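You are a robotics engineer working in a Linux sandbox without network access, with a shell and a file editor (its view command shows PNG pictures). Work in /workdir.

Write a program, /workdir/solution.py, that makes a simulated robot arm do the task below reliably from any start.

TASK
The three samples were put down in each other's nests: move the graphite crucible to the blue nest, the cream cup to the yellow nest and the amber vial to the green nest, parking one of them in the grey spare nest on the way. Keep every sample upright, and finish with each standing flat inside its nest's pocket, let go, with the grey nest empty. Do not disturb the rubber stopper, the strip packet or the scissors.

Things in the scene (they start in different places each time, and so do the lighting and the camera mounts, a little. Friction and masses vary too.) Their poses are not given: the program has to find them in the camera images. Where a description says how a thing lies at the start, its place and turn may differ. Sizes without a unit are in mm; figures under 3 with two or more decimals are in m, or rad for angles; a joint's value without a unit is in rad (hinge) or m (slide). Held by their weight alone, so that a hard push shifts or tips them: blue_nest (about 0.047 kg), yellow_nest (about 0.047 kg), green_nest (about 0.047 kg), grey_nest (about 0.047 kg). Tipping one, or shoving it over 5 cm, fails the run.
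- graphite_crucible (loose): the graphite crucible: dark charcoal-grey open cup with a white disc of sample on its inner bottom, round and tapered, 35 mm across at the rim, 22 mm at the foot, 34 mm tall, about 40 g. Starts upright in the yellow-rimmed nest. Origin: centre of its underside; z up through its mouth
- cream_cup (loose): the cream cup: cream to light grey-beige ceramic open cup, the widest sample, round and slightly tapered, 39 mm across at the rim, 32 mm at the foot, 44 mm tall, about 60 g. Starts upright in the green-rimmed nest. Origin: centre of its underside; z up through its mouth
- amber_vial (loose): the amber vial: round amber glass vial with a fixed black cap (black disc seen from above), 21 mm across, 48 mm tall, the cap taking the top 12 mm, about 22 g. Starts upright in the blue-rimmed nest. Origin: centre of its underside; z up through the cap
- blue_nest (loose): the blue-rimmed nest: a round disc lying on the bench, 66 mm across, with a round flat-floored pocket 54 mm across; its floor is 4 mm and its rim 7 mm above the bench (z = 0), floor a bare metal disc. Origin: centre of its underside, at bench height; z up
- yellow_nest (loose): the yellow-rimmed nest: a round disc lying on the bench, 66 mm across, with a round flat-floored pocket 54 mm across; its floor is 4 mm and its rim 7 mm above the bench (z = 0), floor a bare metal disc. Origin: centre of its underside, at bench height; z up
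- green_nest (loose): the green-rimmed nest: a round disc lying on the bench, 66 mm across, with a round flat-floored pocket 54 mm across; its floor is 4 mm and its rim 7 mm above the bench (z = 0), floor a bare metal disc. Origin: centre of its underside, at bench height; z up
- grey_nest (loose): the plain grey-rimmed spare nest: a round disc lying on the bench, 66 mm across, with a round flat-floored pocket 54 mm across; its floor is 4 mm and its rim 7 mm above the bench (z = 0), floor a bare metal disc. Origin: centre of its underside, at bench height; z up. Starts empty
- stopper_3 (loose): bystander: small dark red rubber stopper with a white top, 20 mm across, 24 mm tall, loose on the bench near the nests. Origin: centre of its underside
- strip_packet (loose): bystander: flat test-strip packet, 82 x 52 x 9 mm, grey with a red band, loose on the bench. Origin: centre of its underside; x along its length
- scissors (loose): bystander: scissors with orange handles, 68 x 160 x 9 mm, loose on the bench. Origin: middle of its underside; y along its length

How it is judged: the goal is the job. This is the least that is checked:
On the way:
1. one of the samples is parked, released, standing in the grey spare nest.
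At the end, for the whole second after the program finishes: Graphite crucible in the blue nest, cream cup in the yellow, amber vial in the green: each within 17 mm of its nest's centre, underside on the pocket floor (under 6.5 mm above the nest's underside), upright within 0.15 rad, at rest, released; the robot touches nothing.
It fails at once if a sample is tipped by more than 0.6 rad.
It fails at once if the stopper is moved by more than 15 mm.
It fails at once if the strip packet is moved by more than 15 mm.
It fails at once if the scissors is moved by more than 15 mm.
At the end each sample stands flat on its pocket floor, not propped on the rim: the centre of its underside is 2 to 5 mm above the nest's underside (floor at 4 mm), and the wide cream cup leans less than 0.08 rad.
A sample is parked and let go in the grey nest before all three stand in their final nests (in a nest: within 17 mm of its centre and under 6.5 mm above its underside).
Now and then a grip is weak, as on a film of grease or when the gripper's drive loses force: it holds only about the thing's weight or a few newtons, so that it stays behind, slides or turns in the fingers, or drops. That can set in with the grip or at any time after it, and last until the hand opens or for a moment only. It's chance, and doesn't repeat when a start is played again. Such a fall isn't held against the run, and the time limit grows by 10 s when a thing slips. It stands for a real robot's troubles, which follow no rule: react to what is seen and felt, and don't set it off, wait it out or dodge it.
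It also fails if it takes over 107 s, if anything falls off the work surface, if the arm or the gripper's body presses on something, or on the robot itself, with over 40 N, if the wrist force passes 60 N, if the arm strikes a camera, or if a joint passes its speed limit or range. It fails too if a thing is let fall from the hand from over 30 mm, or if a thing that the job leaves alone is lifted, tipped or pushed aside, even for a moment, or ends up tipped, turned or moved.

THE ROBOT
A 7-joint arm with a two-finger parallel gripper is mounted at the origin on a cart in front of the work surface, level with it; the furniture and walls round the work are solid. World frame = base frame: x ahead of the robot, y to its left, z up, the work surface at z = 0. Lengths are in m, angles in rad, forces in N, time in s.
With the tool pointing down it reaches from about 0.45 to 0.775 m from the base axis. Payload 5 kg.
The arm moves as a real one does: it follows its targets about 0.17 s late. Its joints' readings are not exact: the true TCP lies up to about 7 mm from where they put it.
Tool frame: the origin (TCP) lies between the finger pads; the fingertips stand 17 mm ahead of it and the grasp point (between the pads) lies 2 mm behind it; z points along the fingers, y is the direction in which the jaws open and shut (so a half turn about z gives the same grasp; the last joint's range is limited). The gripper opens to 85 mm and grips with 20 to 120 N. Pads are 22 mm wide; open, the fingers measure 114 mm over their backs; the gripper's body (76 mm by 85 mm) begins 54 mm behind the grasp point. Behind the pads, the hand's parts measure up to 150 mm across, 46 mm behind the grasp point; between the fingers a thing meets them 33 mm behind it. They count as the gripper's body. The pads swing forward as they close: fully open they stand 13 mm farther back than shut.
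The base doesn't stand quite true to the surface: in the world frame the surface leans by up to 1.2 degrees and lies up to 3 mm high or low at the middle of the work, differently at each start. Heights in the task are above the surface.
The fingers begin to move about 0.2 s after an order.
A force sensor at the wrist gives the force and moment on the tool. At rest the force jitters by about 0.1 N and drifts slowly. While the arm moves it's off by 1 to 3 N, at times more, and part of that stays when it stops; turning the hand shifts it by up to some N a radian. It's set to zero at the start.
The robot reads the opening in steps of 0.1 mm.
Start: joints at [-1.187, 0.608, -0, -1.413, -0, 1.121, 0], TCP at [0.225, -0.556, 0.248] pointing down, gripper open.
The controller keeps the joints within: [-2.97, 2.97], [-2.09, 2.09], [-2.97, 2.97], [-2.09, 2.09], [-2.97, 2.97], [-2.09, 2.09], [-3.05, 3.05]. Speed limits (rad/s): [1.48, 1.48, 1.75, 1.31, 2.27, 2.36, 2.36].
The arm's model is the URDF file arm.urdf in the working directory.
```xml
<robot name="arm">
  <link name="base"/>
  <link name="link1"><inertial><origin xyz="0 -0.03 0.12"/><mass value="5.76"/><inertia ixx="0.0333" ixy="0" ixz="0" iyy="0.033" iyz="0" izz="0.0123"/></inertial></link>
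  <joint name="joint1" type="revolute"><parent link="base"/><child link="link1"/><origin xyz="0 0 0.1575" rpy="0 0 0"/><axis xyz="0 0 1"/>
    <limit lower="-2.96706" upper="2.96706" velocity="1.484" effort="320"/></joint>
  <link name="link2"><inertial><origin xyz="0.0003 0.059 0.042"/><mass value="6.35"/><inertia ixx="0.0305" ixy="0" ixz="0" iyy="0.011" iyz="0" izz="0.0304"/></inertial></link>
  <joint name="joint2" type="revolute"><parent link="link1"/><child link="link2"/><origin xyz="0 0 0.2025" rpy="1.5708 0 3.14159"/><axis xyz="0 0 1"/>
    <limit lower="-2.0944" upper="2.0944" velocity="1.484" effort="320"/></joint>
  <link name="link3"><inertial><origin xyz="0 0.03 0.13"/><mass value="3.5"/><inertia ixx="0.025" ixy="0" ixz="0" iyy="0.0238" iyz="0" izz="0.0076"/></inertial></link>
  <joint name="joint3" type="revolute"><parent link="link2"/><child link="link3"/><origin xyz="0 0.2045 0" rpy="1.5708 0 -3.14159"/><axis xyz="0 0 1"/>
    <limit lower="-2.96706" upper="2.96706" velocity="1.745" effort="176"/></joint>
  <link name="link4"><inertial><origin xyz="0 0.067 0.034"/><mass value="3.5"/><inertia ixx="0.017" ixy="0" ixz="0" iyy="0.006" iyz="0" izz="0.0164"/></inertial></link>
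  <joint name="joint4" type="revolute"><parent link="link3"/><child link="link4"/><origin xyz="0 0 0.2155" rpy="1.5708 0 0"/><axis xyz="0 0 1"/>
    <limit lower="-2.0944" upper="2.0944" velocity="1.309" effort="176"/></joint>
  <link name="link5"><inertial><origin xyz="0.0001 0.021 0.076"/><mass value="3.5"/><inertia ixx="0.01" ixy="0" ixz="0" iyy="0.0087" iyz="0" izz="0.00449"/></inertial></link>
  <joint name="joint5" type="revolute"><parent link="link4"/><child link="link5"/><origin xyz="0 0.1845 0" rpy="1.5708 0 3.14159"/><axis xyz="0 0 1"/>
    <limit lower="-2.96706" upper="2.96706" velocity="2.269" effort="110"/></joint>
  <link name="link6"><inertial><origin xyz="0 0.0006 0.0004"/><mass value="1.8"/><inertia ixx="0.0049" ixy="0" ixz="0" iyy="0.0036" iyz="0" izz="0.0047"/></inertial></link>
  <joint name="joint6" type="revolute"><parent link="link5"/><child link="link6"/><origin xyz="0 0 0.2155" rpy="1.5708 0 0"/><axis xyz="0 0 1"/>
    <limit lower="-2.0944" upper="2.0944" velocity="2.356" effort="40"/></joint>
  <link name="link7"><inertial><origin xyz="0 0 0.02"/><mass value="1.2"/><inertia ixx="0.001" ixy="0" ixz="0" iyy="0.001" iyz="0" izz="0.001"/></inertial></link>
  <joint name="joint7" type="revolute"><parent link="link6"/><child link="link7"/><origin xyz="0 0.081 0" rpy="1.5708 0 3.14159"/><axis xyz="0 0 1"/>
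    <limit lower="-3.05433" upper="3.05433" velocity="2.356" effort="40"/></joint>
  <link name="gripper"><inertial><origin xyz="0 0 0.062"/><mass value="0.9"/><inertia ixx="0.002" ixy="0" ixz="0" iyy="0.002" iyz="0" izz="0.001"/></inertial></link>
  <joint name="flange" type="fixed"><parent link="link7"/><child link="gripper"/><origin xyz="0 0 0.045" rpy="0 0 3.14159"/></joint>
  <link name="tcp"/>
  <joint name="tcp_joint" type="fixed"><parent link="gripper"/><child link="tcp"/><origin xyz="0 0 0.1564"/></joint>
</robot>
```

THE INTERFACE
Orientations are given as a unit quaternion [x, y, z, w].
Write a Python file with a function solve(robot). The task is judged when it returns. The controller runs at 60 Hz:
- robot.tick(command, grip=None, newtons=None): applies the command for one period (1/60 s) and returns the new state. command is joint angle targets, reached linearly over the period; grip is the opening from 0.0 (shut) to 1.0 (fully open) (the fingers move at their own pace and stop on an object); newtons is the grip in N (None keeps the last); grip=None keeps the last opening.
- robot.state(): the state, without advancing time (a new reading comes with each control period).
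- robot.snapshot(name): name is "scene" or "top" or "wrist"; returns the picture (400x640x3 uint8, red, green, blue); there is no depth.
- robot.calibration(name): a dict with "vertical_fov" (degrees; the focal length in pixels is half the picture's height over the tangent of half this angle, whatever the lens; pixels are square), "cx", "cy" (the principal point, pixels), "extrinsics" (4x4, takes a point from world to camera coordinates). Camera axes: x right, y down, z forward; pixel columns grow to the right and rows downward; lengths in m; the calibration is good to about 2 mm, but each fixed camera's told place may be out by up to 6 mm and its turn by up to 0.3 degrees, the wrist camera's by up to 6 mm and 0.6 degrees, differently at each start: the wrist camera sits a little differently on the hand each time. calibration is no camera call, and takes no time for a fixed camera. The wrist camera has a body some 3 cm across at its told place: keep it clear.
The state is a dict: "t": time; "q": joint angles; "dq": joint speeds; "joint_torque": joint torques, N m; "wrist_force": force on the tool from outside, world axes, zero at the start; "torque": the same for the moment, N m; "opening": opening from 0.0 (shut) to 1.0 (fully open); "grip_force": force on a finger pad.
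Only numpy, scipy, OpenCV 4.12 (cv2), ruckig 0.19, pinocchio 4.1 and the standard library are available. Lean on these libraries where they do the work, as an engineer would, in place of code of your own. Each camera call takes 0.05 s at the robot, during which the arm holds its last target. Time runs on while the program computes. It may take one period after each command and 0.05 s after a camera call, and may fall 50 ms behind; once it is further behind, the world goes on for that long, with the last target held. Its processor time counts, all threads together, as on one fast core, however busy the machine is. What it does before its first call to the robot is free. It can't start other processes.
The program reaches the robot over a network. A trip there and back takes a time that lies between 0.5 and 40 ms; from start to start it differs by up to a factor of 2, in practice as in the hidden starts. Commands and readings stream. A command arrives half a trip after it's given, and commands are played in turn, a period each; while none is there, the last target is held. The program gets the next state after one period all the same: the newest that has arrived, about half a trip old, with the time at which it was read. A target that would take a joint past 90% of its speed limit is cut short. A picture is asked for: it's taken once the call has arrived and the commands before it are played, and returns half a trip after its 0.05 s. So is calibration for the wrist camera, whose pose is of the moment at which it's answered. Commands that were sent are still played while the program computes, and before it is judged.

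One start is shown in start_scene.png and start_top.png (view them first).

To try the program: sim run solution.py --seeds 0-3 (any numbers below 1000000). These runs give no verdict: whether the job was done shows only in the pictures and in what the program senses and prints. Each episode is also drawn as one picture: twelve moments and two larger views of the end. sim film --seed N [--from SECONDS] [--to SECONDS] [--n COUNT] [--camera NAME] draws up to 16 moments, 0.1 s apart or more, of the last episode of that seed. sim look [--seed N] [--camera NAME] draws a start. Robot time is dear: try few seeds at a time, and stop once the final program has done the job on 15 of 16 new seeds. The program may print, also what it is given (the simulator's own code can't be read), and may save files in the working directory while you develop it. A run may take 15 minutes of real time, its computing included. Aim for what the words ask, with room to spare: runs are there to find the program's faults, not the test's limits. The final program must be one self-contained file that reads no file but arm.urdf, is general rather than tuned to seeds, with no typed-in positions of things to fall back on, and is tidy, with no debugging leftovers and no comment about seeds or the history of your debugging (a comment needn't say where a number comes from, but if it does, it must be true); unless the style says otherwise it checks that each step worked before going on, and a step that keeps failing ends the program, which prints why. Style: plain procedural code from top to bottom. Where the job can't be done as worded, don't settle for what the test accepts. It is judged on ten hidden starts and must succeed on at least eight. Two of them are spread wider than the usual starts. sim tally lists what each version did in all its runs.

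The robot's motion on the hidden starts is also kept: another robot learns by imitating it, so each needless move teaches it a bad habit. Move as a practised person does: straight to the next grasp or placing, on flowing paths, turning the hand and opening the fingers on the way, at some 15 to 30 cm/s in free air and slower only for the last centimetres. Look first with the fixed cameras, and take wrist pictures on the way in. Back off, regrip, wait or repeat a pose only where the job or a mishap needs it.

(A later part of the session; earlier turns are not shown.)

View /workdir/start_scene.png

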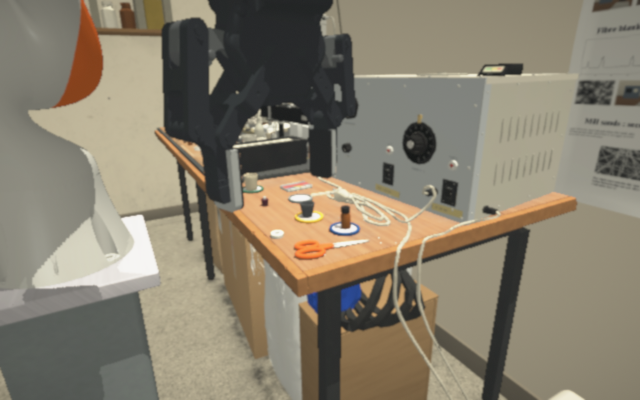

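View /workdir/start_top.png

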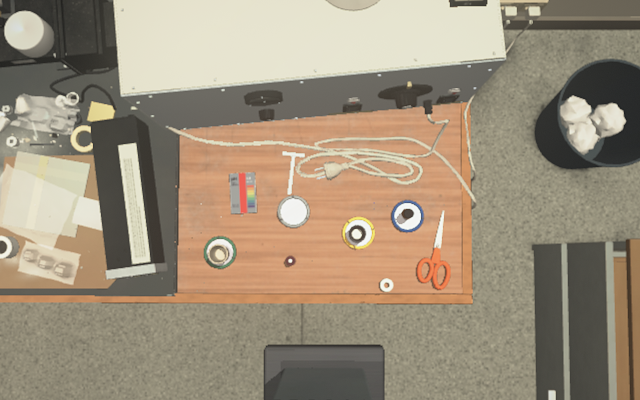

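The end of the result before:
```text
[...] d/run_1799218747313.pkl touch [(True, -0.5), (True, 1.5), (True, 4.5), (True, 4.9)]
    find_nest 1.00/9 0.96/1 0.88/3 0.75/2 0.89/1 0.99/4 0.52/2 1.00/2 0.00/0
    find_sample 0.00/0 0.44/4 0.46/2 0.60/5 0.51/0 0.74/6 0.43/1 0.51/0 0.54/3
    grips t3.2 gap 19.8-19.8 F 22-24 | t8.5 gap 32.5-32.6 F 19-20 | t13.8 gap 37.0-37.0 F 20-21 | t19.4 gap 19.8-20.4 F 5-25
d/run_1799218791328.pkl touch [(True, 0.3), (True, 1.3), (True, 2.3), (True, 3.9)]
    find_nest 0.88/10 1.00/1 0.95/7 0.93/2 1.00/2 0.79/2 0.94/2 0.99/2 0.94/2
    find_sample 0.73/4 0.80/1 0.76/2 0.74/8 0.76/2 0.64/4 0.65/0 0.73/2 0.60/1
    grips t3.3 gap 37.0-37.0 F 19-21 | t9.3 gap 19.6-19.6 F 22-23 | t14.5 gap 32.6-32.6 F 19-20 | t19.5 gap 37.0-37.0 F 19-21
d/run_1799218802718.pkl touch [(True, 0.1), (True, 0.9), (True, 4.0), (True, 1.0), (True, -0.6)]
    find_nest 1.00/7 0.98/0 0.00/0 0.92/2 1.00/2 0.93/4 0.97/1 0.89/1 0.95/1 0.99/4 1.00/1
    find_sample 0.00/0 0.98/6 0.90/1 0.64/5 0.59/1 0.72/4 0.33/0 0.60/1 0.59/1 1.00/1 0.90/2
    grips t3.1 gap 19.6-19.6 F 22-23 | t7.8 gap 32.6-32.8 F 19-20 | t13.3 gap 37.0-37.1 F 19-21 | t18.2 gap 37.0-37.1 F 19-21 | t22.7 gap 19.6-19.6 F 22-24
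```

```bash
cd /workdir; python rep.py d/run_1799218740288.pkl 13 22; cp m.png m2.png; cp p.png p2.png; python rep.py d/run_1799218747313.pkl 17 25; python -c "
import cv2,numpy as np
cv2.imwrite('p.png',np.vstack([cv2.imread('p2.png'),cv2.imread('p.png')]))"
```

View /workdir/p.png

View /workdir/m2.png

View /workdir/m.png

```text
d/run_1799218740288.pkl
0.20 pad_outline [] [ 0.4 -0.  -2.6] [ 0.4 -0.  -2.6] 0.96
2.24 find_nest ['green', 'cup'] [ 584.6 -132.7   -0.3] [-4.6  8.9 -0.3] 0.84
2.24 find_sample ['cup'] [ 582.3 -134.5    3.7] [-2.3 -1.8 -0.1] 0.59
2.66 find_nest ['green', 'cup'] [ 586.4 -131.6   -0.7] [ 1.8  1.1 -0.4] 0.88
2.66 find_sample ['cup'] [ 584.5 -133.3    3.1] [ 0.4  0.1 -0.2] 0.49
5.76 find_nest ['grey', 'cup'] [508.4 206.4   0.4] [-0.8 -0.3  0.7] 1.00
7.40 find_sample ['cup'] [508.6 207.3   4.5] [0.2 0.9 0.1] 0.46
8.62 find_nest ['blue', 'vial'] [557.5 120.1   0.2] [0.3 1.4 0.4] 1.00
8.62 find_sample ['vial'] [555.7 121.8   4.2] [-1.8  1.7  0.1] 0.70
11.12 find_nest ['green', 'vial'] [ 586.5 -130.3   -1.7] [ 0.1  1.3 -1. ] 0.91
12.32 find_sample ['vial'] [ 587.  -130.     2.3] [ 0.5  0.3 -0. ] 0.64
13.69 find_nest ['yellow', 'crucible'] [452.7 -80.7  -2.9] [ 2.   0.8 -2.7] 0.88
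13.69 find_sample ['crucible'] [449.6 -81.5   0.8] [-3.1 -0.8 -0.3] 0.78
16.12 find_nest ['blue', 'crucible'] [557.5 120.1   0.2] [0. 0. 0.] 0.00
17.17 find_sample ['crucible'] [556.4 124.    4.2] [-1.1  3.9  0.1] 0.44
18.38 find_nest ['grey', 'cup'] [508.5 206.8  -0.2] [ 0.1  0.4 -0.7] 0.97
18.38 find_sample ['cup'] [508.3 206.5   3.6] [-0.4 -1.3 -0.3] 0.52
21.11 find_nest ['yellow', 'cup'] [452.7 -78.5  -3.5] [ 0.1  2.3 -0.6] 0.80
22.57 find_sample ['cup'] [454.2 -78.2   0.7] [1.4 0.2 0.2] 0.34
22.63 find_nest ['yellow', 'cup'] [452.1 -80.5  -4.3] [-0.6 -2.1 -0.8] 0.83
22.63 find_sample ['cup'] [453.6 -78.7  -0.6] [ 1.4  1.9 -0.4] 0.48
24.61 find_nest ['yellow', 'cup'] [452.4 -80.4  -5.1] [ 0.3  0.1 -0.8] 0.93
26.36 find_sample ['cup'] [453.1 -80.1  -1.4] [ 0.6  0.3 -0.3] 0.48
[(6.9917, 'touch', True, np.float64(2.1)), (11.9167, 'touch', True, np.float64(0.3)), (16.75, 'touch', True, np.float64(-1.2)), (22.1583, 'touch', True, np.float64(0.9)), (25.9417, 'touch', True, np.float64(0.9))]
d/run_1799218747313.pkl
0.17 pad_outline [] [-4.7  0.6  0.1] [-4.7  0.6  0.1] 1.00
2.00 find_nest ['blue', 'vial'] [ 467.1 -126.7   -1. ] [-8.4  3.5 -1. ] 1.00
2.00 find_sample ['vial'] [ 467.1 -126.7    3. ] [0. 0. 0.] 0.00
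2.41 find_nest ['blue', 'vial'] [ 467.4 -125.4   -1.3] [ 0.4  1.3 -0.3] 0.96
2.41 find_sample ['vial'] [ 471.5 -125.2    2.7] [ 4.1  0.2 -0. ] 0.44
5.08 find_nest ['grey', 'vial'] [465.  116.7   0.1] [-1.3 -1.9  1.1] 0.88
6.38 find_sample ['vial'] [465.9 118.3   4.1] [0.9 1.6 0. ] 0.46
7.79 find_nest ['yellow', 'crucible'] [515.5 -41.   -1.6] [-1.2  1.6 -0.6] 0.75
7.79 find_sample ['crucible'] [511.8 -43.9   2.4] [-3.7 -2.9 -0. ] 0.60
9.78 find_nest ['blue', 'crucible'] [ 467.5 -125.5   -2.6] [ 0.1 -0.  -1.3] 0.89
11.11 find_sample ['crucible'] [ 467.4 -125.7    1. ] [-0.2 -0.2 -0.4] 0.51
13.12 find_nest ['green', 'cup'] [624.8 158.8   0.4] [-3.5  0.7  1.4] 0.99
13.12 find_sample ['cup'] [629.3 163.4   4.2] [ 4.5  4.6 -0.2] 0.74
15.57 find_nest ['yellow', 'cup'] [515.7 -41.3   0.2] [ 0.2 -0.3  1.7] 0.52
17.27 find_sample ['cup'] [514.7 -41.4   4.2] [-1.1 -0.   0.1] 0.43
18.71 find_nest ['grey', 'vial'] [464.2 117.8   1.3] [-0.8  1.2  1.2] 1.00
18.71 find_sample ['vial'] [465.2 119.2   5.3] [ 0.1 -0.3  0. ] 0.51
20.91 find_nest ['green', 'vial'] [624.8 158.8   0.4] [0. 0. 0.] 0.00
22.67 find_sample ['vial'] [627.3 157.7   4.4] [ 2.5 -1.1 -0.1] 0.54
[(5.9667, 'touch', True, np.float64(-0.5)), (10.6917, 'touch', True, np.float64(1.5)), (16.8583, 'touch', True, np.float64(4.5)), (22.2583, 'touch', True, np.float64(4.9))]
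```

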